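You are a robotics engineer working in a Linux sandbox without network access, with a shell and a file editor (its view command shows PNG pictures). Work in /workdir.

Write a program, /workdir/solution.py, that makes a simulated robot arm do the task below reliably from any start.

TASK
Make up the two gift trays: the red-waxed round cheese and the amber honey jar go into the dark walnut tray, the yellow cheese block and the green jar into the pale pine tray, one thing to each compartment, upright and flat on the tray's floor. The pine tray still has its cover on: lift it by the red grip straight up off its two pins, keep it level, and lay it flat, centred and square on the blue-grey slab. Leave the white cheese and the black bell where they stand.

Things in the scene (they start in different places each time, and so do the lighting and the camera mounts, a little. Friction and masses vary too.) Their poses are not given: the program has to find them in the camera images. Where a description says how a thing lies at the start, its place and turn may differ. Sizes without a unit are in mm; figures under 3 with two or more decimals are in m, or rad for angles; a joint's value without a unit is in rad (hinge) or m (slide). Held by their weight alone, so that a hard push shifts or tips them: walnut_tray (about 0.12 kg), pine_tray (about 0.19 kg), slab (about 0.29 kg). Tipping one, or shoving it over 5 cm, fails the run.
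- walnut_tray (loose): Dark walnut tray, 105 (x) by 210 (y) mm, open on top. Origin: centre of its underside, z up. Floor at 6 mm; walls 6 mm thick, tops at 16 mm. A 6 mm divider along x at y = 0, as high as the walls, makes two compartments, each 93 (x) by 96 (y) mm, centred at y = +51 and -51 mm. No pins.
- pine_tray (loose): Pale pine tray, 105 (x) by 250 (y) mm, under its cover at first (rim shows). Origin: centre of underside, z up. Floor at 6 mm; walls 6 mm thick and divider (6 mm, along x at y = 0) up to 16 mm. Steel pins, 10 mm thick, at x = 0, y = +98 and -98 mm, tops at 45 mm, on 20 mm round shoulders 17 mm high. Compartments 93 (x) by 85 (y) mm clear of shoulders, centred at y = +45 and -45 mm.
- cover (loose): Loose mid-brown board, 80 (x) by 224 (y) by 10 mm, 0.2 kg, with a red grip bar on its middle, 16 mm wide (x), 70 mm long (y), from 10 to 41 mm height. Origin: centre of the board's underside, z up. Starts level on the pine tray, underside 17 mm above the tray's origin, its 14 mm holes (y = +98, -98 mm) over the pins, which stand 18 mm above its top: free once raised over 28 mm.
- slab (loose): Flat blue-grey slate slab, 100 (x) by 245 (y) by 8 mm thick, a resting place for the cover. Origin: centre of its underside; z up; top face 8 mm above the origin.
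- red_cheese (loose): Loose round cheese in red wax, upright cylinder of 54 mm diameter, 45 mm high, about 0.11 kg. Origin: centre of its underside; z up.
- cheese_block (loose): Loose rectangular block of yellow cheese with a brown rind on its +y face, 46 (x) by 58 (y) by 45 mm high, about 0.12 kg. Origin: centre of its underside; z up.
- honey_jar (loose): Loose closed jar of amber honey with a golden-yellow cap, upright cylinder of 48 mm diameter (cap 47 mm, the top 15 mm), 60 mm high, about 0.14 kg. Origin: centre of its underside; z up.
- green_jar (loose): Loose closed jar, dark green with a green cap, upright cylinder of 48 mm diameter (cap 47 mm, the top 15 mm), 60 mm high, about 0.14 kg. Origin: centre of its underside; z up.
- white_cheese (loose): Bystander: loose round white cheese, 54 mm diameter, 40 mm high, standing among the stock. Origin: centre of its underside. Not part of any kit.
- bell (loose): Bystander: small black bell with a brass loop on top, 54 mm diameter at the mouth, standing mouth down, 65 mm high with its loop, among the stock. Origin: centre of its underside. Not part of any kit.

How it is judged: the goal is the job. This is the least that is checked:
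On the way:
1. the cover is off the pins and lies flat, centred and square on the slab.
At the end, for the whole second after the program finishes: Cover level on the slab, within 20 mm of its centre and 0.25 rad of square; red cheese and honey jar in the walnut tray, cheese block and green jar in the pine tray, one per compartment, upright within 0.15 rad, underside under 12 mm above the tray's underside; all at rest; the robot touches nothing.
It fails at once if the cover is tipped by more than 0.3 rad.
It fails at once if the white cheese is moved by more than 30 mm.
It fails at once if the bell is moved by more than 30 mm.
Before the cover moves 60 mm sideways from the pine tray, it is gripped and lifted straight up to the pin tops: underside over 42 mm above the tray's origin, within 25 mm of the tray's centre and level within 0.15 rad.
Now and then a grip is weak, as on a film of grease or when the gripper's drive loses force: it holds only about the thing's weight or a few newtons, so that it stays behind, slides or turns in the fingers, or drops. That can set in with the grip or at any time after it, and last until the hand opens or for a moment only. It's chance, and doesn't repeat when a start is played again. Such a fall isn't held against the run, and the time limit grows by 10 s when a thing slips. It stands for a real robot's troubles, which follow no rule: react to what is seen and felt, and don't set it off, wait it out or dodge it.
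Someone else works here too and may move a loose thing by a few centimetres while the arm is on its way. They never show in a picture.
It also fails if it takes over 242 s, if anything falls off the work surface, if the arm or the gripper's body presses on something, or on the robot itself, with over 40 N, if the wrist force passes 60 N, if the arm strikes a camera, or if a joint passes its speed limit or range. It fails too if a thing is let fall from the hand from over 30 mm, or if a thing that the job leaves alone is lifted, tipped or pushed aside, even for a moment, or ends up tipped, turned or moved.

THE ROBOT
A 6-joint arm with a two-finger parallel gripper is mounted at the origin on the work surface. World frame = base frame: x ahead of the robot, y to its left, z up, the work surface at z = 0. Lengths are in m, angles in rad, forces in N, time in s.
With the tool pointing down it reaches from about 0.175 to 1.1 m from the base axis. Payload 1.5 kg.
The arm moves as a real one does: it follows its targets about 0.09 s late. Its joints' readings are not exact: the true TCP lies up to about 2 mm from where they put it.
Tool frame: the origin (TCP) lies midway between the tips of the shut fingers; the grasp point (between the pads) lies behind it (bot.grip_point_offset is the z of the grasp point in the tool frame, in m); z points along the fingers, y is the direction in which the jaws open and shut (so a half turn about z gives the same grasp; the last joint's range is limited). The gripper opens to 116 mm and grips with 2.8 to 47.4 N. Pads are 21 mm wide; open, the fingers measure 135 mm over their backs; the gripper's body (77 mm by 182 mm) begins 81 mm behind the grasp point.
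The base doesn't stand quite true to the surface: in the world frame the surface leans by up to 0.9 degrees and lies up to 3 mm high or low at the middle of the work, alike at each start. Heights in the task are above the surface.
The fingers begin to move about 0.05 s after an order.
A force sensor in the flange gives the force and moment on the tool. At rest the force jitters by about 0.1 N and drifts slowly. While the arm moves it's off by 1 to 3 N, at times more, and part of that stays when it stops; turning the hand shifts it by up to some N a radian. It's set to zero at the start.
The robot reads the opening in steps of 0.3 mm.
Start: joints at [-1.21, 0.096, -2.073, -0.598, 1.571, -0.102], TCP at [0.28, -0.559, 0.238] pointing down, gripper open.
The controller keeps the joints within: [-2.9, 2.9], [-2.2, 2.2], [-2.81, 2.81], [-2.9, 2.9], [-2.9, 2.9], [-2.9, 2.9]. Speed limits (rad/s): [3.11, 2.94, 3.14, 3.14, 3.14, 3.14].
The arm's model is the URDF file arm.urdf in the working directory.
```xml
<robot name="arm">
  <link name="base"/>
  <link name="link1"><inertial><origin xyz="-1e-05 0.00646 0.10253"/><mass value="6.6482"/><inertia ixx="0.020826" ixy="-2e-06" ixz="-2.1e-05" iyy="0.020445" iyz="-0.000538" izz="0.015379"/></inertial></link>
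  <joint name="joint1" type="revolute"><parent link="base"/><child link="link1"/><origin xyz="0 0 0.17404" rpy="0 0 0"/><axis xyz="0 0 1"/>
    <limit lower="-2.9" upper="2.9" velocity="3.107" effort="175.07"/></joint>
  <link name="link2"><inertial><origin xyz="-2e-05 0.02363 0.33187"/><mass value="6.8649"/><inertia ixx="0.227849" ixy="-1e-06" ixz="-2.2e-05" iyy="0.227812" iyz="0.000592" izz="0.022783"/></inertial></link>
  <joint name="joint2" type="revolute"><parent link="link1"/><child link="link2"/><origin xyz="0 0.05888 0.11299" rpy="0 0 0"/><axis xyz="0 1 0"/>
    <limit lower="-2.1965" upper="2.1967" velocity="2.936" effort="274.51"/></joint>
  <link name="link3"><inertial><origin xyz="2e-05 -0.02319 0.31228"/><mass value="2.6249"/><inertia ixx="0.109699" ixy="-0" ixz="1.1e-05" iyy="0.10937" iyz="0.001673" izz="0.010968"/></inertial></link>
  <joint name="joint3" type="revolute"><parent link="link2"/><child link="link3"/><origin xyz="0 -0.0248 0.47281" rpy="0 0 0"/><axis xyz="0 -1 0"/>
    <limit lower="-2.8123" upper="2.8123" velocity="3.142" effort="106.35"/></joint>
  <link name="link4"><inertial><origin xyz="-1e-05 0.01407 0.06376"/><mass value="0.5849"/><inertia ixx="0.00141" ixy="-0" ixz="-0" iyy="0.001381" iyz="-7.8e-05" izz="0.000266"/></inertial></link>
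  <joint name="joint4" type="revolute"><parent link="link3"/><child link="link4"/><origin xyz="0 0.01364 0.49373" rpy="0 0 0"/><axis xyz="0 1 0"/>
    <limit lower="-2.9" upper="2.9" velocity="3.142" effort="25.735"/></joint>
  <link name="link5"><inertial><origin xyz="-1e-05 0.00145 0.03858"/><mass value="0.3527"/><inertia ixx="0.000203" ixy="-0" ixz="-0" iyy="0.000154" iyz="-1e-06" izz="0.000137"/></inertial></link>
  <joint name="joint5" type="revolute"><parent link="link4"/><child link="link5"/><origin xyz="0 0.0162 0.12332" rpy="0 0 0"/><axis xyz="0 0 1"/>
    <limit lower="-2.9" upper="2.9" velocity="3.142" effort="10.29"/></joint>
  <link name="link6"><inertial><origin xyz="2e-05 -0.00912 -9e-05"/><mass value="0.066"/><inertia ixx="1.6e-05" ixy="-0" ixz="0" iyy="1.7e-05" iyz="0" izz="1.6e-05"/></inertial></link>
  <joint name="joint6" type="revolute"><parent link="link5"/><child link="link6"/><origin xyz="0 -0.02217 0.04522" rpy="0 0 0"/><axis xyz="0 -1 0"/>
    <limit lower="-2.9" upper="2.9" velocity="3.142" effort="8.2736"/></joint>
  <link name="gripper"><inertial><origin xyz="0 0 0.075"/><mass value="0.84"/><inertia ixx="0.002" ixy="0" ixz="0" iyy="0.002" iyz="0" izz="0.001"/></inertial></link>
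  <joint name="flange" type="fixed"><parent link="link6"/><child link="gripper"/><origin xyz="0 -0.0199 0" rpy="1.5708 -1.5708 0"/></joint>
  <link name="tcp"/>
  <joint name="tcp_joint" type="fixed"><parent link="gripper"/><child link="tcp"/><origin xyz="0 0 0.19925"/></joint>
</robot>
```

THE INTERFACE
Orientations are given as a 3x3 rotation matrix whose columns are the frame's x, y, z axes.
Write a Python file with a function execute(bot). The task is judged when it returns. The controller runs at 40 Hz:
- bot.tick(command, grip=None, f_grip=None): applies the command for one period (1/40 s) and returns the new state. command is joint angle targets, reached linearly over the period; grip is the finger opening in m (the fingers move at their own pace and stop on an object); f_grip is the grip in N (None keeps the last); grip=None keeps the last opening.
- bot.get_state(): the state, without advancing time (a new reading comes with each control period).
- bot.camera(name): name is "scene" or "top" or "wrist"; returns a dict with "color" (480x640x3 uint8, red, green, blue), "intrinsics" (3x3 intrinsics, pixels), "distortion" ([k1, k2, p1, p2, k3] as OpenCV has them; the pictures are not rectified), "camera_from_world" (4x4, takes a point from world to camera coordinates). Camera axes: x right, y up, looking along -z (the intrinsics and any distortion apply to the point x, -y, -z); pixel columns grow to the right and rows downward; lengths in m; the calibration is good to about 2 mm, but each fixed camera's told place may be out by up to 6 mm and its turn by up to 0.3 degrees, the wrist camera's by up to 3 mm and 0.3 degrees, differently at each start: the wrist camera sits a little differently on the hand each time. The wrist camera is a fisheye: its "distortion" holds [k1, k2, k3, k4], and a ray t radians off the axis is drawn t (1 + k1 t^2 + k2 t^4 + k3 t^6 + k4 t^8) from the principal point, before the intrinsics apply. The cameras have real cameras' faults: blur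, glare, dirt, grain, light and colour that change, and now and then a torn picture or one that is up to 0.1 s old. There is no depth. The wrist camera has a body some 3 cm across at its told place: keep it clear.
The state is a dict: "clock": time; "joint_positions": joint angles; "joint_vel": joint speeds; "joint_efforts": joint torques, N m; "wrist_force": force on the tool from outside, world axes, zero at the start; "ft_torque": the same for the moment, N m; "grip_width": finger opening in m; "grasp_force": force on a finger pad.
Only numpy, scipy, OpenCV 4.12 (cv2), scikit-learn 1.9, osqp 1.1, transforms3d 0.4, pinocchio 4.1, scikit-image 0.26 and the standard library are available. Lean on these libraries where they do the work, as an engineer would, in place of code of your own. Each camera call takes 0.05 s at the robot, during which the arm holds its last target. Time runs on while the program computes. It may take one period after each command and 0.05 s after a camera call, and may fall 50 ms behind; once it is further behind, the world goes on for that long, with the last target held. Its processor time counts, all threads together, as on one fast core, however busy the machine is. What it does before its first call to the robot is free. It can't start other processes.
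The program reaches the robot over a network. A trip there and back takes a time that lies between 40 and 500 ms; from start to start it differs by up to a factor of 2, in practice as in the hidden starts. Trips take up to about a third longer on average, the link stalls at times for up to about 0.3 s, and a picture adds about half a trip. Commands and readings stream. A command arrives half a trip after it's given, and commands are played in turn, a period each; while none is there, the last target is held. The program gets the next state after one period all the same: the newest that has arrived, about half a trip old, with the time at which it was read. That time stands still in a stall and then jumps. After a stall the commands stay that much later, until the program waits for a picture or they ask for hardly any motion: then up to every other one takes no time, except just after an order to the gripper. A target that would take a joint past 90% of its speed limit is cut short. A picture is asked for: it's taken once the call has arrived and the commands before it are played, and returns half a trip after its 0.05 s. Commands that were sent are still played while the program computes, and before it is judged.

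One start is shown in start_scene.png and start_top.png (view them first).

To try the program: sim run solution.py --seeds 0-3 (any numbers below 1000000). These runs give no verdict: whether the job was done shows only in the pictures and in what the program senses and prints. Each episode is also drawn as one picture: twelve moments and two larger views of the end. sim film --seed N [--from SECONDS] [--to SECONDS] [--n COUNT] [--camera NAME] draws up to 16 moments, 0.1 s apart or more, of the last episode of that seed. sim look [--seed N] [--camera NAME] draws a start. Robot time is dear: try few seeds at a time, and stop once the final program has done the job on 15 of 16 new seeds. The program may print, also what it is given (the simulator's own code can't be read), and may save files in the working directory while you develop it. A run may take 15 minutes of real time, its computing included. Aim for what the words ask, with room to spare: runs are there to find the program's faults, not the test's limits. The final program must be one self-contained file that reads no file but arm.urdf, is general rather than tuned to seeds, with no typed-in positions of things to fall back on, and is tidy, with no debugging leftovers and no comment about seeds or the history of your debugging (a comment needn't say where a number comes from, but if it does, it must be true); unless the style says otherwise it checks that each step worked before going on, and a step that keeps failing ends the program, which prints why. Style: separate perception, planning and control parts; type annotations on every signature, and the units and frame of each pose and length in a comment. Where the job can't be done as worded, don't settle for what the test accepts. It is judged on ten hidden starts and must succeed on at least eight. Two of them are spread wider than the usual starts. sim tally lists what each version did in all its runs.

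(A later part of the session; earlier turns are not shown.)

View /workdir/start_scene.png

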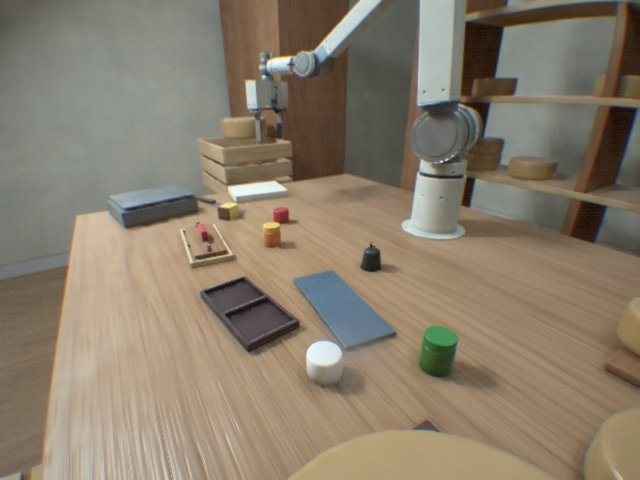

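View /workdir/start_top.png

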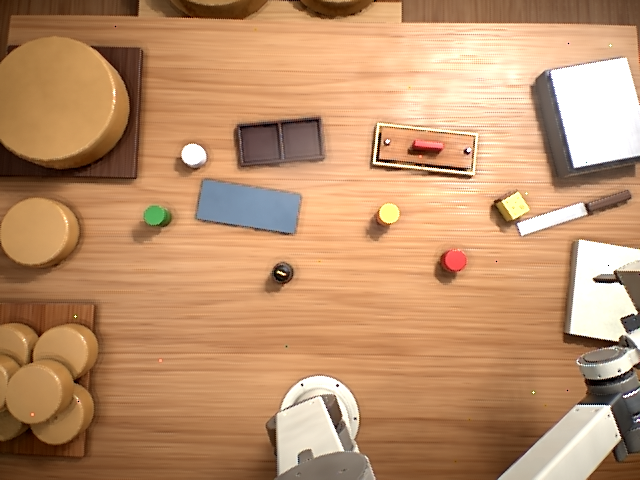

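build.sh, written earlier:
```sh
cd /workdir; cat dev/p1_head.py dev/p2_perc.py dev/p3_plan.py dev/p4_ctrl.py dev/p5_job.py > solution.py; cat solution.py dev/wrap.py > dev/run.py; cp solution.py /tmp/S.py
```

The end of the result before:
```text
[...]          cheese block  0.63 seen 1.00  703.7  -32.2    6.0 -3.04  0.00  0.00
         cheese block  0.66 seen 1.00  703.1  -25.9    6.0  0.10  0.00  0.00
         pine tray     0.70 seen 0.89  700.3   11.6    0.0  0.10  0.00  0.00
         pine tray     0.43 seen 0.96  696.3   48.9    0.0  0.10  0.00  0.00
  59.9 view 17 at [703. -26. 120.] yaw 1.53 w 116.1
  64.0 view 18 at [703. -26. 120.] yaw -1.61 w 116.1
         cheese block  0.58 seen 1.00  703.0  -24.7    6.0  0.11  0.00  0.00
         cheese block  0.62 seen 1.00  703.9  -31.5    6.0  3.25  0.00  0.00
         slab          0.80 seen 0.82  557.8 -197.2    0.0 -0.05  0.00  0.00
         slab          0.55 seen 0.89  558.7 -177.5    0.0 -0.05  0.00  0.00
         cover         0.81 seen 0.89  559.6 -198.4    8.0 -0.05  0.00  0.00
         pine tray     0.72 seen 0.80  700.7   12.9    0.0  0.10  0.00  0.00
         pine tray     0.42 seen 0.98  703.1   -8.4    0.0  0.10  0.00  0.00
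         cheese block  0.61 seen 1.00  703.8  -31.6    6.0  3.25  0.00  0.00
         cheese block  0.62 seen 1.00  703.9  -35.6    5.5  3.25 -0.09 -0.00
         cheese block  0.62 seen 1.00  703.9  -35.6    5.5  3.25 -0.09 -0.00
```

```bash
cd /workdir && python3 -c "
import pickle,numpy as np,sys
sys.path.insert(0,'dev'); import arm0
np.set_printoptions(precision=4,suppress=True,linewidth=200)
for h,a,b in (('1336e6',81,85.3),('423d7b',52.5,57),('4b3a4a',88.5,92)):
  T=np.array(pickle.load(open(f'dev/rec/{h}.pkl','rb'))['ticks']); T=T[(T[:,0]>a)&(T[:,0]<b)][::6]
  print(np.c_[T[:,:6],[arm0.fk(q)[2,3] for q in T[:,6:12]]])
"; python3 dev/show.py 1336e6 25 26
```

View /tmp/m.png

```text
[[81.025   0.0579 21.9889 -4.4463  1.9681 -1.3275  0.0564]
 [81.175   0.0579 21.9884 -4.9334  2.1953 -1.0832  0.0565]
 [81.325   0.0579 21.9888 -5.0852  2.2277 -1.0426  0.0573]
 [81.4583  0.0579 21.9875 -4.8032  2.4672 -1.038   0.0576]
 [81.6167  0.0579 21.9869 -4.8944  2.1865 -1.2356  0.0577]
 [81.775   0.0579 21.9875 -4.8831  1.5896 -0.9251  0.0582]
 [81.9167  0.0579 21.9894 -4.9435  1.6823 -1.0008  0.0484]
 [82.0833  0.0579 21.988  -5.116   1.9238 -1.8082  0.0324]
 [82.2333  0.0579  5.9935 -4.6875  2.3678 -1.427   0.0294]
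 [82.375   0.0579  5.9923 -5.0146  2.0352 -1.7625  0.0295]
 [82.525   0.0579  6.     -4.9789  1.9661 -0.556   0.0294]
 [82.675   0.0579  6.     -4.9075  1.8357 -0.5444  0.0294]
 [82.825   0.0579  6.0002 -5.5348  1.8734 -1.2856  0.0299]
 [82.975   0.0579  5.9999 -5.3329  1.7911 -1.1082  0.0305]
 [83.1167  0.0579  6.     -5.294   1.7695 -1.3317  0.0307]
 [83.2667  0.0579  6.0001 -5.1154  1.7611 -0.9388  0.0307]
 [83.4083  0.0579  6.0014 -5.4771  1.4314 -1.6987  0.0311]
 [83.575   0.0579  6.001  -4.9885  1.932   0.5258  0.0308]
 [83.7083  0.0579  5.9996 -3.9422  1.5597  0.8058  0.028 ]
 [83.85    0.0579  5.9999 -4.4127  1.6265  0.5217  0.0255]
 [84.025   0.0579  6.0016 -4.7666  2.1732  0.6458  0.0234]
 [84.1667  0.0579  5.9981 -4.6274  1.9584  0.3348  0.0218]
 [84.3167  0.0579  5.9994 -4.6562  2.267   0.5657  0.0202]
 [84.475   0.0579  6.     -4.7103  2.2747  0.2811  0.019 ]
 [84.6167  0.0579  6.     -4.7898  2.2335  0.3535  0.019 ]
 [84.7667  0.0579  6.     -4.7668  1.8196  0.2331  0.019 ]
 [84.9167  0.0579  6.0001 -4.8453  2.0925  0.0583  0.019 ]
 [85.0583  0.0671  0.     -5.0001  2.117  -0.1467  0.019 ]
 [85.2083  0.0736  0.     -5.0475  2.0387 -0.2126  0.019 ]]
[[52.5167  0.0459 21.9755  3.0761 -1.9081 -0.8475  0.0569]
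 [52.6667  0.0459 21.975   3.0332 -1.6552 -0.6644  0.057 ]
 [52.8167  0.0459 21.974   3.0008 -1.9262 -0.9129  0.057 ]
 [52.95    0.0459 21.975   2.9697 -1.799  -1.0637  0.0571]
 [53.1     0.0459 21.9739  3.1185 -1.3074  0.0871  0.0545]
 [53.25    0.0459 21.9723  4.2452 -1.9277 -1.287   0.0388]
 [53.4     0.0459 21.9744  2.8865 -1.65   -1.5455  0.0291]
 [53.575   0.0459  5.9889  2.8102 -1.2485 -0.6224  0.0289]
 [53.725   0.0459  5.9978  2.7305 -1.2071  0.1913  0.0289]
 [53.8667  0.0459  5.9999  2.883  -1.2036  0.1682  0.0289]
 [54.025   0.0459  5.9998  2.7691 -1.128   0.313   0.0289]
 [54.1583  0.0459  6.      2.7984 -1.0916  0.3009  0.0289]
 [54.3167  0.0459  5.9997  2.6279 -1.2924  0.15    0.0289]
 [54.4583  0.0459  6.      2.7972 -1.3374  0.3252  0.0289]
 [54.6083  0.0459  6.0016  2.8151 -1.3512  0.117   0.0294]
 [54.7667  0.0459  5.9996  2.7214 -1.3801 -0.3348  0.03  ]
 [54.925   0.0459  6.0001  2.3026 -1.202  -0.278   0.03  ]
 [55.075   0.0459  6.0001  2.5383 -1.4132 -0.2308  0.03  ]
 [55.2083  0.0459  5.9999  2.4523 -1.2856 -0.4593  0.0301]
 [55.375   0.0459  6.0011  2.5819 -1.2679  0.081   0.0307]
 [55.5     0.0459  5.9998  3.2645 -1.601   0.5687  0.029 ]
 [55.6583  0.0459  5.9998  3.2338 -1.5006  0.624   0.0254]
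 [55.8     0.0459  5.9997  2.703  -1.4229  0.7825  0.0232]
 [55.9667  0.0459  5.9999  3.3248 -1.5641  1.431   0.0212]
 [56.1167  0.0459  5.9989  3.6992 -1.7257  1.5329  0.0196]
 [56.25    0.0459  6.0005  3.56   -1.6957  0.8055  0.0184]
 [56.4083  0.0459  5.9998  3.4299 -1.5794  0.5691  0.0183]
 [56.5333  0.0459  6.0005  3.5918 -1.3437  0.74    0.0183]
 [56.7083  0.0459  6.0001  3.6005 -1.557   0.7506  0.0183]
 [56.8667  0.0542  0.      3.1178 -1.4925  0.2786  0.0186]]
[[88.5167  0.0459  5.9955 -1.3235 -0.1713 -0.7355  0.028 ]
 [88.6833  0.0459  5.9953 -1.3834  0.0807 -0.4464  0.0281]
 [88.8     0.0459  5.9955 -1.1937  0.1032 -0.48    0.0281]
 [88.9583  0.0459  5.9955 -1.2313  0.0373 -0.2945  0.0281]
 [89.1417  0.0459  5.9955 -1.3702 -0.034  -0.5797  0.0281]
 [89.2917  0.0459  5.9954 -1.4324  0.0904 -0.692   0.0281]
 [89.4083  0.0459  5.9956 -1.3048 -0.0661 -0.3872  0.0281]
 [89.5833  0.0459  5.9954 -1.2912  0.0817 -0.335   0.0281]
 [89.6917  0.0459  5.9956 -1.368  -0.3331 -0.639   0.0286]
 [89.875   0.0459  5.9959 -1.2607 -0.0171 -0.7293  0.0291]
 [90.025   0.0459  5.9956 -1.431  -0.1768 -0.9098  0.0292]
 [90.1917  0.0459  5.9955 -1.2184 -0.1236 -0.6977  0.0291]
 [90.325   0.0459  5.9953 -1.3919  0.119  -0.7787  0.0291]
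 [90.4833  0.0459  5.9952 -1.6389  0.3612 -0.3973  0.0298]
 [90.6167  0.0459  5.9954 -1.3119 -0.2724 -0.7477  0.0278]
 [90.7917  0.0459  5.9954 -1.2844  0.5383 -0.6901  0.024 ]
 [90.9083  0.0459  5.9986 -1.86    0.0431  2.775   0.0229]
 [91.075   0.0459  6.0172 -4.185  -0.1289 10.3867  0.0228]
 [91.225   0.0462  6.0238 -5.1433 -0.2902 13.7619  0.0225]
 [91.375   0.048   0.     -1.5163  0.2105 -0.1884  0.0209]
 [91.525   0.0607  0.     -0.9616  0.3832  0.6102  0.0198]
 [91.6833  0.0619  0.     -1.0372  0.4297  0.8813  0.0198]
 [91.8333  0.0619  0.     -0.9815  0.3367  0.6065  0.0198]
 [91.9833  0.0619  0.     -0.8627 -0.1526  0.8137  0.0194]]
```

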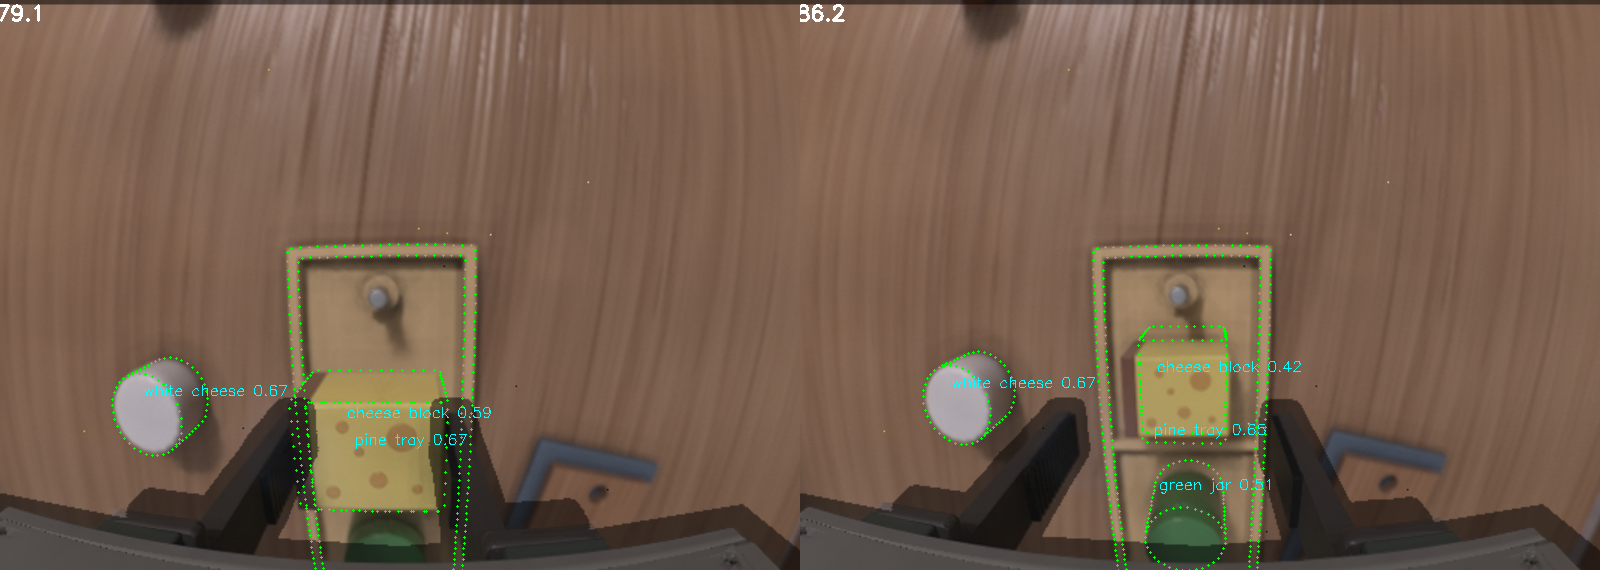

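```bash
cd /workdir && PYTHONPATH=dev python3 - <<'E'
from ed import *
sub(H,'''(-0.2, -0.15, 0.55)), ends_differ=True,
                     grip_height=0.020)''','''(-0.2, -0.15, 0.55)),
                     rind=((0.17, -0.05, -0.7), (0.06, 0.06, -0.2)), grip_height=0.020)''',
"    ends_differ: bool = False          # it does not look the same after a half turn\n","    rind: tuple[Colour, ...] = ()      # colours of the strip along its +y end, if it has one\n",
'''        ring = along(outline, np.roll(outline, -1, 0), 0.012)[0][::3 if self.is_round else 1]
        return np.vstack([ring * [scale, scale, 1.0] for scale in (0.4, 0.75)])
''','''        ring = along(outline, np.roll(outline, -1, 0), 0.012)[0][::3 if self.is_round else 1]
        return np.vstack([ring * [scale, scale, 1.0] for scale in (0.4, 0.75)])

    def rind_spots(self) -> Array:
        """Points of the top face along its +y end."""
        outline = self.solids[0].top
        return along(outline[:1], outline[1:2], 0.008)[0] - [0.0, 0.003, 0.0]
''',
'''lowest and highest (x, y)
''','''lowest and highest (x, y)
FAR_CORNER = np.array([0.56, 0.41])    # the bench is cluttered beyond both this x and this |y|
''')
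sub(P,'''    flips = (0.0, np.pi) if thing.ends_differ else (0.0,)
    matches = [refine([view], thing, pose + make_pose(yaw=flip), level_freedom(thing))
               for pose, flip in product(propose(view, thing, guess, reach, turn, count), flips)]''',
'''    quarters = range(4 if thing.rind else 1)  # the map is too coarse to tell which side has it
    matches = [refine([view], thing, pose + make_pose(yaw=k * np.pi / 2), level_freedom(thing))
               for pose, k in product(propose(view, thing, guess, reach, turn, count), quarters)]''',
'''        features = sample(self.view.features, project(transform(frames, self.spots)))
        colour = colour_match(features, self.thing.colours).mean(axis=1)
''','''
        def shows(spots: Array, colours: Sequence[Colour]) -> Array:
            features = sample(self.view.features, project(transform(frames, spots)))
            return colour_match(features, colours).mean(axis=1)

        colour = shows(self.spots, self.thing.colours)
        if self.thing.rind:  # much like wood, so half a match is as good as it gets
            colour *= np.minimum(1.0, 0.6 + shows(self.thing.rind_spots(), self.thing.rind))
''')
sub(L,'''    outside = np.any((centres < WORK_AREA[0] + radius) | (centres > WORK_AREA[1] - radius), (2, 3))
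    prices = 1.0 + 30.0 * outside''','''    outside = (np.any((centres < WORK_AREA[0] + radius) | (centres > WORK_AREA[1] - radius), 3)
               | np.all(np.abs(centres) > FAR_CORNER - radius, 3)).any(axis=2)
    prices = 1.0 + 100.0 * outside''',
"passed = gaps.min(axis=1) < 0.012","passed = gaps.min(axis=1) < 0.035  # it may have been moved since it was seen")
sub(C,"return gap < 0.001 and","return gap < 0.0035 and")
E
sh dev/build.sh
cat > dev/t4.py <<'E'
import sys,pickle,glob,numpy as np,cv2,time
sys.path[:0]=['dev','/tmp']
import S
for f in sorted(glob.glob('dev/rec/*.pkl')):
    for i,d in enumerate(pickle.load(open(f,'rb'))['views']):
        fs=[x for x in d['fits'] if x[0]=='cheese block']
        if fs and .095<d['tool'][2,3]<.2 and d['opening']>.062:
            p=max(fs,key=lambda x:x[2])[1].copy(); p[4:]=0; v=S.View(d['picture'],d['camera'],d['tool'],d['opening']); t=time.time()
            m=S.search(v,S.CHEESE_BLOCK,p,0.07,np.pi/2,2)
            print(f[8:14],i,f'{time.time()-t:.2f}s z{p[2]*1e3:.0f}',' | '.join(f'{k.score:.2f} {k.pose[0]*1e3:.0f} {k.pose[1]*1e3:.0f} {S.wrap(k.pose[3]):.1f}' for k in m[:3]))
E
OMP_NUM_THREADS=1 python3 dev/t4.py
```

```text
1336e6 22 0.60s z0 0.67 347 347 2.4 | 0.60 351 352 -0.7 | 0.42 345 355 0.9
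1336e6 26 0.59s z6 0.60 524 -28 1.7 | 0.53 530 -27 -1.5 | 0.38 528 -25 -3.0
1336e6 33 0.52s z6 0.69 524 -28 1.7 | 0.62 530 -27 -1.4 | 0.43 529 -35 -3.0
24674e 15 0.36s z0 0.69 526 -108 1.4 | 0.62 533 -109 -1.7 | 0.33 526 -115 3.0
24b284 16 0.33s z0 0.61 459 -44 -2.3 | 0.53 455 -40 0.8 | 0.33 461 -38 -0.8
24b284 20 0.31s z6 0.57 509 193 3.1 | 0.48 509 200 -0.0 | 0.44 515 195 -1.6
24b284 25 0.28s z6 0.68 509 192 3.1 | 0.59 509 198 -0.0 | 0.39 515 193 -1.6
24b284 32 0.28s z6 0.68 509 192 3.1 | 0.60 509 199 -0.0 | 0.43 516 195 -1.6
423d7b 12 0.33s z0 0.69 505 -10 -2.7 | 0.52 502 -4 0.5 | 0.35 509 -3 -1.1
423d7b 16 0.33s z6 0.62 704 -32 -3.0 | 0.55 703 -26 0.1 | 0.40 698 -32 1.7
423d7b 17 0.32s z5 0.61 704 -32 -3.0 | 0.53 703 -26 0.1 | 0.41 696 -32 1.7
423d7b 18 0.31s z6 0.62 704 -31 -3.0 | 0.51 703 -25 0.1 | 0.40 711 -28 -1.5
423d7b 28 0.32s z6 0.71 704 -31 -3.0 | 0.66 703 -25 0.1 | 0.37 696 -26 1.6
423d7b 38 0.27s z6 0.68 704 -32 -3.0 | 0.59 703 -24 0.1 | 0.47 696 -29 1.7
4b3a4a 22 0.39s z0 0.60 503 -4 -3.1 | 0.54 503 1 0.0 | 0.43 508 -2 -1.6
4b3a4a 26 0.37s z6 0.61 631 191 3.0 | 0.48 632 196 -0.1 | 0.47 638 193 -1.7
4b3a4a 34 0.33s z6 0.67 631 191 3.0 | 0.58 632 198 -0.1 | 0.50 638 193 -1.7
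52ac9b 12 0.29s z0 0.68 526 -109 1.4 | 0.61 532 -109 -1.7 | 0.34 526 -115 3.0
52ac9b 16 0.32s z6 0.63 616 214 1.5 | 0.56 624 214 -1.7 | 0.33 617 208 3.0
52ac9b 21 0.32s z6 0.30 622 193 -1.7 | 0.29 615 194 1.5 | 0.28 617 199 -0.1
52ac9b 37 0.33s z6 0.64 617 214 1.5 | 0.53 625 213 -1.7 | 0.39 619 206 3.0
717c8c 24 0.33s z0 0.71 464 254 0.6 | 0.56 468 250 -2.5 | 0.34 459 252 2.1
717c8c 28 0.28s z6 0.55 625 -122 0.2 | 0.47 625 -128 -3.0 | 0.33 629 -120 -1.4
717c8c 29 0.31s z7 0.60 625 -122 0.1 | 0.50 626 -128 -3.0 | 0.36 631 -121 -1.4
717c8c 30 0.29s z6 0.46 634 -125 0.1 | 0.46 633 -125 -1.5 | 0.44 627 -127 1.7
717c8c 31 0.29s z6 0.52 624 -125 0.1 | 0.44 632 -126 -1.5 | 0.42 626 -127 1.7
717c8c 32 0.32s z12 0.49 634 -124 -1.4 | 0.48 628 -125 1.7 | 0.44 635 -123 0.1
717c8c 33 0.30s z12 0.59 624 -124 0.1 | 0.50 625 -130 -3.0 | 0.36 632 -126 -1.4
717c8c 37 0.31s z6 0.62 604 -122 1.7 | 0.56 610 -121 -1.5 | 0.36 605 -115 0.1
717c8c 38 0.29s z6 0.64 604 -122 1.7 | 0.54 612 -121 -1.5 | 0.38 606 -116 0.1
717c8c 39 0.27s z6 0.65 604 -121 1.7 | 0.60 610 -120 -1.5 | 0.48 606 -122 0.1
717c8c 60 0.29s z6 0.64 602 -122 1.7 | 0.54 607 -121 -1.4 | 0.35 604 -116 0.2
717c8c 64 0.28s z6 0.68 602 -122 1.7 | 0.68 609 -121 -1.4 | 0.36 604 -115 0.1
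717c8c 65 0.29s z6 0.71 602 -122 1.7 | 0.65 608 -121 -1.4 | 0.49 603 -116 0.1
9b5385 27 0.46s z0 0.70 407 -379 -0.4 | 0.57 405 -385 2.8 | 0.41 401 -380 1.2
9b5385 30 0.32s z0 0.69 407 -380 -0.4 | 0.57 404 -386 2.8 | 0.40 400 -380 1.1
9b5385 34 0.31s z6 0.64 580 -216 -0.1 | 0.51 579 -222 3.0 | 0.41 586 -220 -1.7
9b5385 35 0.28s z6 0.71 579 -216 -0.2 | 0.56 578 -223 3.0 | 0.40 586 -220 -1.7
b6a41b 22 0.36s z0 0.69 349 -282 3.0 | 0.57 349 -275 -0.2 | 0.41 355 -280 -1.8
b6a41b 26 0.43s z6 0.62 687 -78 3.0 | 0.52 687 -70 -0.1 | 0.49 693 -76 -1.7
b6a41b 33 0.44s z6 0.71 687 -77 3.1 | 0.62 687 -71 -0.1 | 0.47 694 -76 -1.7
deb089 22 0.36s z0 0.68 462 197 -1.5 | 0.62 456 196 1.7 | 0.41 458 190 -3.0
deb089 26 0.29s z6 0.60 642 229 -1.6 | 0.49 635 230 1.5 | 0.38 637 223 3.1
deb089 27 0.32s z6 0.60 642 230 -1.6 | 0.54 635 230 1.5 | 0.42 639 222 3.1
deb089 28 0.31s z6 0.62 642 229 -1.6 | 0.53 635 229 1.5 | 0.41 639 236 -0.0
deb089 36 0.29s z6 0.58 642 228 -1.6 | 0.51 635 229 1.5 | 0.36 639 238 -0.0
e839b9 23 0.47s z0 0.68 431 -259 -2.6 | 0.60 428 -254 0.5 | 0.39 436 -254 -1.1
e839b9 27 0.32s z6 0.58 570 -52 -1.5 | 0.50 564 -52 1.7 | 0.42 568 -46 0.1
e839b9 28 0.33s z6 0.63 570 -52 -1.5 | 0.46 564 -52 1.6 | 0.36 564 -45 0.1
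e839b9 37 0.30s z6 0.33 568 -32 -1.4 | 0.33 562 -33 1.7 | 0.32 567 -38 -3.1
e839b9 44 0.29s z6 0.60 570 -53 -1.5 | 0.53 564 -53 1.6 | 0.43 567 -45 0.1
fb3f8d 31 0.35s z0 0.56 369 -241 -0.7 | 0.54 365 -246 2.5 | 0.30 362 -240 0.9
fb3f8d 35 0.33s z0 0.56 370 -242 -0.7 | 0.54 366 -246 2.5 | 0.32 373 -246 -2.3
fb3f8d 39 0.34s z0 0.54 367 -247 2.4 | 0.51 371 -242 -0.7 | 0.33 375 -246 -2.3
fb3f8d 43 0.35s z6 0.54 585 -320 3.1 | 0.47 586 -313 -0.0 | 0.30 593 -319 -1.6
fb3f8d 44 0.34s z6 0.54 585 -319 3.1 | 0.42 585 -313 -0.0 | 0.33 591 -318 -1.6
fb8ddb 21 0.50s z0 0.46 402 -260 2.8 | 0.42 404 -254 -0.4 | 0.30 408 -260 -1.9
fb8ddb 25 0.51s z6 0.42 617 -115 3.0 | 0.37 618 -109 -0.1 | 0.32 625 -113 -1.7
fb8ddb 35 0.29s z6 0.50 617 -115 3.0 | 0.48 618 -109 -0.1 | 0.36 625 -114 -1.7
```

```bash
cd /workdir && cat > dev/t5.py <<'E'
import sys,pickle,glob,numpy as np,cv2,time
sys.path[:0]=['dev','/tmp']
import S
N={t.name:t for t in S.THINGS}; out={}
for f in sorted(glob.glob('dev/rec/*.pkl')):
    for i,d in enumerate(pickle.load(open(f,'rb'))['views']):
        best={}
        for n,p,s,seen in d['fits']:
            if s>best.get(n,(0.4 if d['tool'][2,3]<.24 else .55,))[0] and seen>.3: best[n]=(s,p)
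        if not best: continue
        v=S.View(d['picture'],d['camera'],d['tool'],d['opening'])
        for n,(s,p) in best.items():
            th=N[n]; m=S.Matcher(v,th,p)
            if len(m.spots)==0: continue
            F=S.sample(v.features,v.project(S.transform(S.frame_of(p),m.spots))[None])
            out.setdefault(n,[]).append((S.colour_match(F,th.colours).mean(),s,*np.median(F[0],0),f[8:14],i))
for n,L in out.items():
    L.sort(); A=np.array([l[:5] for l in L]); print(n,len(L),'colour pct',np.percentile(A[:,0],[5,25,50]).round(2),'median',np.median(A[:,2:],0).round(2))
    for l in L[:5]: print('    ',np.round(l[:5],2),l[5:])
E
OMP_NUM_THREADS=1 python3 dev/t5.py;  python3 dev/show.py fb8ddb 21 25
```

View /tmp/m.png

```text
slab 86 colour pct [0.5  0.76 0.86] median [-0.31  0.31 -0.12]
     [ 0.28  0.47 -0.03  0.04 -0.11] ('717c8c', 11)
     [ 0.48  0.75 -0.35  0.35 -0.24] ('9b5385', 20)
     [ 0.49  0.72 -0.3   0.29 -0.14] ('e839b9', 23)
     [ 0.5   0.75 -0.24  0.26 -0.12] ('1336e6', 12)
     [ 0.5   0.73 -0.3   0.3  -0.03] ('24b284', 26)
green jar 121 colour pct [0.85 0.91 0.93] median [-0.71 -0.17 -0.17]
     [ 0.7   0.66 -0.74 -0.18 -0.93] ('717c8c', 56)
     [ 0.7   0.67 -0.74 -0.18 -0.93] ('717c8c', 55)
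     [ 0.72  0.68 -0.74 -0.18 -0.91] ('717c8c', 52)
     [ 0.78  0.7  -0.74 -0.18 -0.87] ('717c8c', 53)
     [ 0.79  0.69 -0.41  0.05  0.27] ('423d7b', 22)
bell 32 colour pct [0.62 0.63 0.65] median [-0.2   0.19 -0.64]
     [ 0.6   0.56 -0.2   0.17 -0.63] ('24674e', 5)
     [ 0.61  0.55 -0.21  0.24 -0.78] ('52ac9b', 17)
     [ 0.62  0.57 -0.19  0.15 -0.58] ('1336e6', 1)
     [ 0.62  0.54 -0.24  0.23 -0.59] ('9b5385', 22)
     [ 0.62  0.61 -0.2   0.14 -0.53] ('423d7b', 2)
pine tray 117 colour pct [0.46 0.53 0.58] median [-0.1  -0.02  0.39]
     [ 0.42  0.62 -0.09  0.02  0.41] ('4b3a4a', 20)
     [ 0.43  0.57 -0.08  0.02  0.27] ('4b3a4a', 2)
     [ 0.44  0.57 -0.1   0.02  0.32] ('4b3a4a', 3)
     [ 0.45  0.54 -0.09  0.02  0.37] ('fb8ddb', 14)
     [ 0.45  0.52 -0.1   0.03  0.52] ('fb8ddb', 35)
cover 172 colour pct [0.7  0.83 0.92] median [ 0.55  0.23 -0.19]
     [ 0.58  0.59  0.64  0.23 -0.77] ('717c8c', 7)
     [ 0.58  0.6   0.65  0.24 -0.85] ('717c8c', 8)
     [0.62 0.42 0.12 0.23 0.1 ] ('fb8ddb', 8)
     [ 0.63  0.46  0.67  0.08 -0.82] ('717c8c', 19)
     [ 0.66  0.48  0.41  0.2  -0.48] ('1336e6', 10)
red cheese 122 colour pct [0.79 0.92 0.93] median [ 0.52  0.23 -0.14]
     [ 0.69  0.69  0.52  0.24 -0.81] ('717c8c', 43)
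     [0.73 0.64 0.2  0.21 0.32] ('9b5385', 1)
     [ 0.74  0.68  0.58  0.24 -0.67] ('717c8c', 49)
     [0.75 0.6  0.17 0.18 0.27] ('1336e6', 1)
     [ 0.76  0.54  0.54  0.19 -0.66] ('b6a41b', 20)
white cheese 49 colour pct [0.83 0.86 0.91] median [-0.23  0.22  0.62]
     [ 0.81  0.68 -0.21  0.19  0.51] ('fb3f8d', 0)
     [ 0.81  0.43 -0.18  0.18  0.7 ] ('fb3f8d', 42)
     [ 0.83  0.54 -0.21  0.18  0.62] ('fb3f8d', 10)
     [ 0.83  0.62 -0.21  0.21  0.5 ] ('fb3f8d', 31)
     [ 0.83  0.47 -0.19  0.19  0.65] ('fb3f8d', 43)
honey jar 112 colour pct [0.7  0.84 0.91] median [-0.02 -0.31  0.22]
     [ 0.62  0.63 -0.04 -0.29 -0.43] ('717c8c', 22)
     [ 0.63  0.47 -0.09 -0.02  0.52] ('fb8ddb', 31)
     [ 0.64  0.57  0.   -0.32 -0.42] ('b6a41b', 30)
     [ 0.66  0.48 -0.09 -0.02  0.53] ('fb8ddb', 28)
     [ 0.69  0.5  -0.07 -0.03  0.54] ('fb8ddb', 26)
walnut tray 97 colour pct [0.67 0.73 0.77] median [-0.07  0.22 -0.38]
     [ 0.59  0.59 -0.07  0.17 -0.28] ('423d7b', 2)
     [ 0.62  0.45 -0.08  0.19 -0.34] ('fb3f8d', 19)
     [ 0.65  0.52 -0.09  0.19 -0.26] ('fb8ddb', 21)
     [ 0.65  0.59 -0.08  0.18 -0.27] ('b6a41b', 0)
     [ 0.66  0.59 -0.09  0.21 -0.23] ('9b5385', 17)
cheese block 118 colour pct [0.66 0.8  0.86] median [-0.17 -0.27  0.36]
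     [ 0.51  0.46 -0.15 -0.21 -0.12] ('4b3a4a', 24)
     [ 0.53  0.48 -0.16 -0.2  -0.11] ('4b3a4a', 23)
     [ 0.6   0.49 -0.18 -0.04  0.57] ('fb8ddb', 24)
     [ 0.6   0.53 -0.15 -0.27 -0.2 ] ('b6a41b', 24)
     [ 0.65  0.52 -0.16 -0.17  0.23] ('24b284', 19)
```

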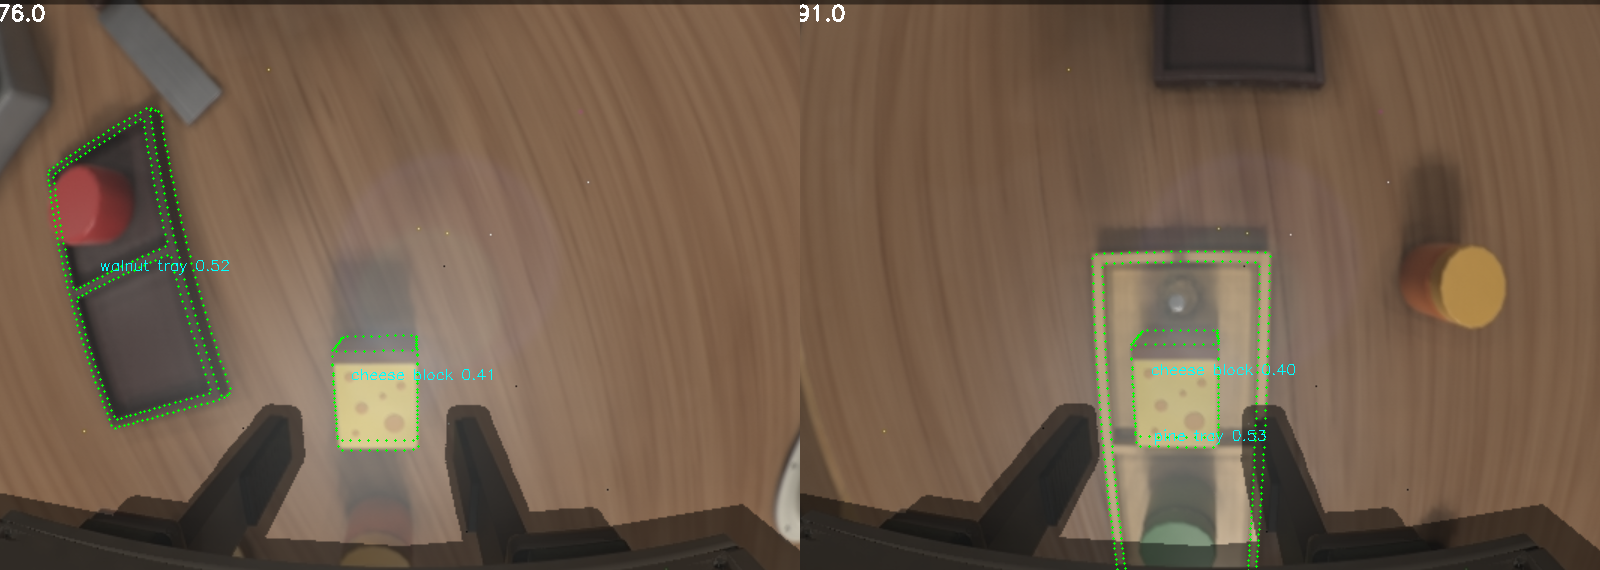

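```bash
cd /workdir && PYTHONPATH=dev python3 - <<'E'
from ed import *
sub(H,"((-0.1, -0.08, 0.35),)","((-0.11, -0.04, 0.4),)","((-0.14, -0.4, 0.25), (-0.2, -0.15, 0.55)),","((-0.14, -0.4, 0.25), (-0.17, -0.27, 0.0), (-0.2, -0.12, 0.55)),")
sub(P,"FAIR_SCORE = 0.36","FAIR_SCORE = 0.35")
between(J,"        self.scene.track(views[1], thing)\n","    def inspect",'''        self.scene.track(views[1], thing)
        self.scene.track_nearby(views[1], [thing])
        starts = [self.scene.poses[thing] * [1, 1, 1, 1, 0, 0] + make_pose(yaw=turn)
                  for turn in thing.likenesses]
        level = max((refine(views, thing, start, level_freedom(thing)) for start in starts),
                    key=lambda match: match.score)
        leaning = max((refine_leaning(views, thing, start) for start in starts),
                      key=lambda match: match.score)
        best = leaning if leaning.score > level.score + 0.06 else level
        if best.score < FAIR_SCORE + 0.05:
            raise Setback("seen, but not standing on its base")
        self.scene.poses[thing] = best.pose

''')
sub(H,'''    def colour_spots(''','''    @property
    def likenesses(self) -> Array:
        """Turns about z that a rough match cannot tell apart, though a close one can."""
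        return np.arange(4 if self.rind else 1) * np.pi / 2

    def colour_spots(''')
between(P,"    quarters = range(","    return sorted(matches",'''    proposals = propose(view, thing, guess, reach, turn, count)
    matches = [refine([view], thing, pose + make_pose(yaw=yaw), level_freedom(thing))
               for pose, yaw in product(proposals, thing.likenesses)]
''')
E
sh dev/build.sh
cat dev/run.py > dev/inj.py; cat >> dev/inj.py <<'E'
# fault injection: let go of a thing in mid-carry, from low down
LOWEST_CARRY = 0.024; CARRY_MARGIN=0.008
_carry = Job.carry; _done=set(); _st=dict(n=None)
def _c(self, load, goal):
    _st.update(load=load, start=self.arm.hand.copy(), n=0, job=self)
    try: return _carry(self, load, goal)
    finally: _st['n']=None
Job.carry=_c
_hold=Arm.hold
def _h(self, s):
    if _st['n'] is not None:
        L=_st['load']
        if _st['n']==0 and L.thing not in _done and len(_done)<3 and self.hand[2]-L.thing.grip_height<0.028 and np.linalg.norm(self.hand[:2]-_st['start'][:2])>0.07:
            _done.add(L.thing); _st['n']=1; self.order_grip(L.width+0.006,22); _st['job'].report('INJECT drop '+L.thing.name); return
        if _st['n']>0:
            _st['n']+=1
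            if _st['n']==9: self.order_grip(0,22); return
    _hold(self,s)
Arm.hold=_h
_pr=plan_route
def plan_route(scene, load, a, b):
    r=_pr(scene,load,a,b)
    if load.thing not in _done and load.thing is not COVER and len(_done)<3:
        d=np.linalg.norm(r.hands[:,:2]-a[:2],axis=1)
        r.hands[:,2]=np.interp(d,[0.2,0.26],[load.thing.grip_height+0.026,r.hands[0,2]]) if d[-1]>0.3 and all(o.distance(r.hands[d<0.26]).min()>0.045 or o.top<0.02 for o in obstacles(scene,load.thing)) else r.hands[:,2]
    return r
E
sim run dev/inj.py --seeds 1,4
```

```text
seed 1: ran (150.41 s, 11.23 s of it while the program computed)
  peaks (forces smoothed over 0.04 s; joint_speed as a share of its limit): {'wrist_N': 14.04, 'joint_speed': 0.6}
  printed:
    rec dev/rec/cb742a.pkl
      39.0 s  the cover is in place
      47.2 s  INJECT drop red cheese
      49.5 s  red cheese: slipped out of the grip
      74.4 s  the red cheese is in place
      90.6 s  the cheese block is in place
     105.9 s  the green jar is in place
     115.2 s  INJECT drop honey jar
     117.4 s  honey jar: slipped out of the grip
     140.9 s  the honey jar is in place
     148.2 s  both trays are made up
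seed 4: ran (191.1 s, 14.85 s of it while the program computed)
  peaks (forces smoothed over 0.04 s; joint_speed as a share of its limit): {'wrist_N': 13.04, 'joint_speed': 0.6}
  printed:
    rec dev/rec/b6a41b.pkl
      41.2 s  the cover is in place
      50.5 s  INJECT drop green jar
      53.4 s  green jar: slipped out of the grip
      81.0 s  the green jar is in place
      90.3 s  INJECT drop red cheese
      93.3 s  red cheese: slipped out of the grip
     118.2 s  the red cheese is in place
     127.6 s  INJECT drop cheese block
     130.7 s  cheese block: slipped out of the grip
     160.0 s  the cheese block is in place
     181.4 s  the honey jar is in place
     188.7 s  both trays are made up
seed 1 drawn, picture: /workdir/pics/film_25_1.png
seed 4 drawn, picture: /workdir/pics/film_25_4.png
2 run
```

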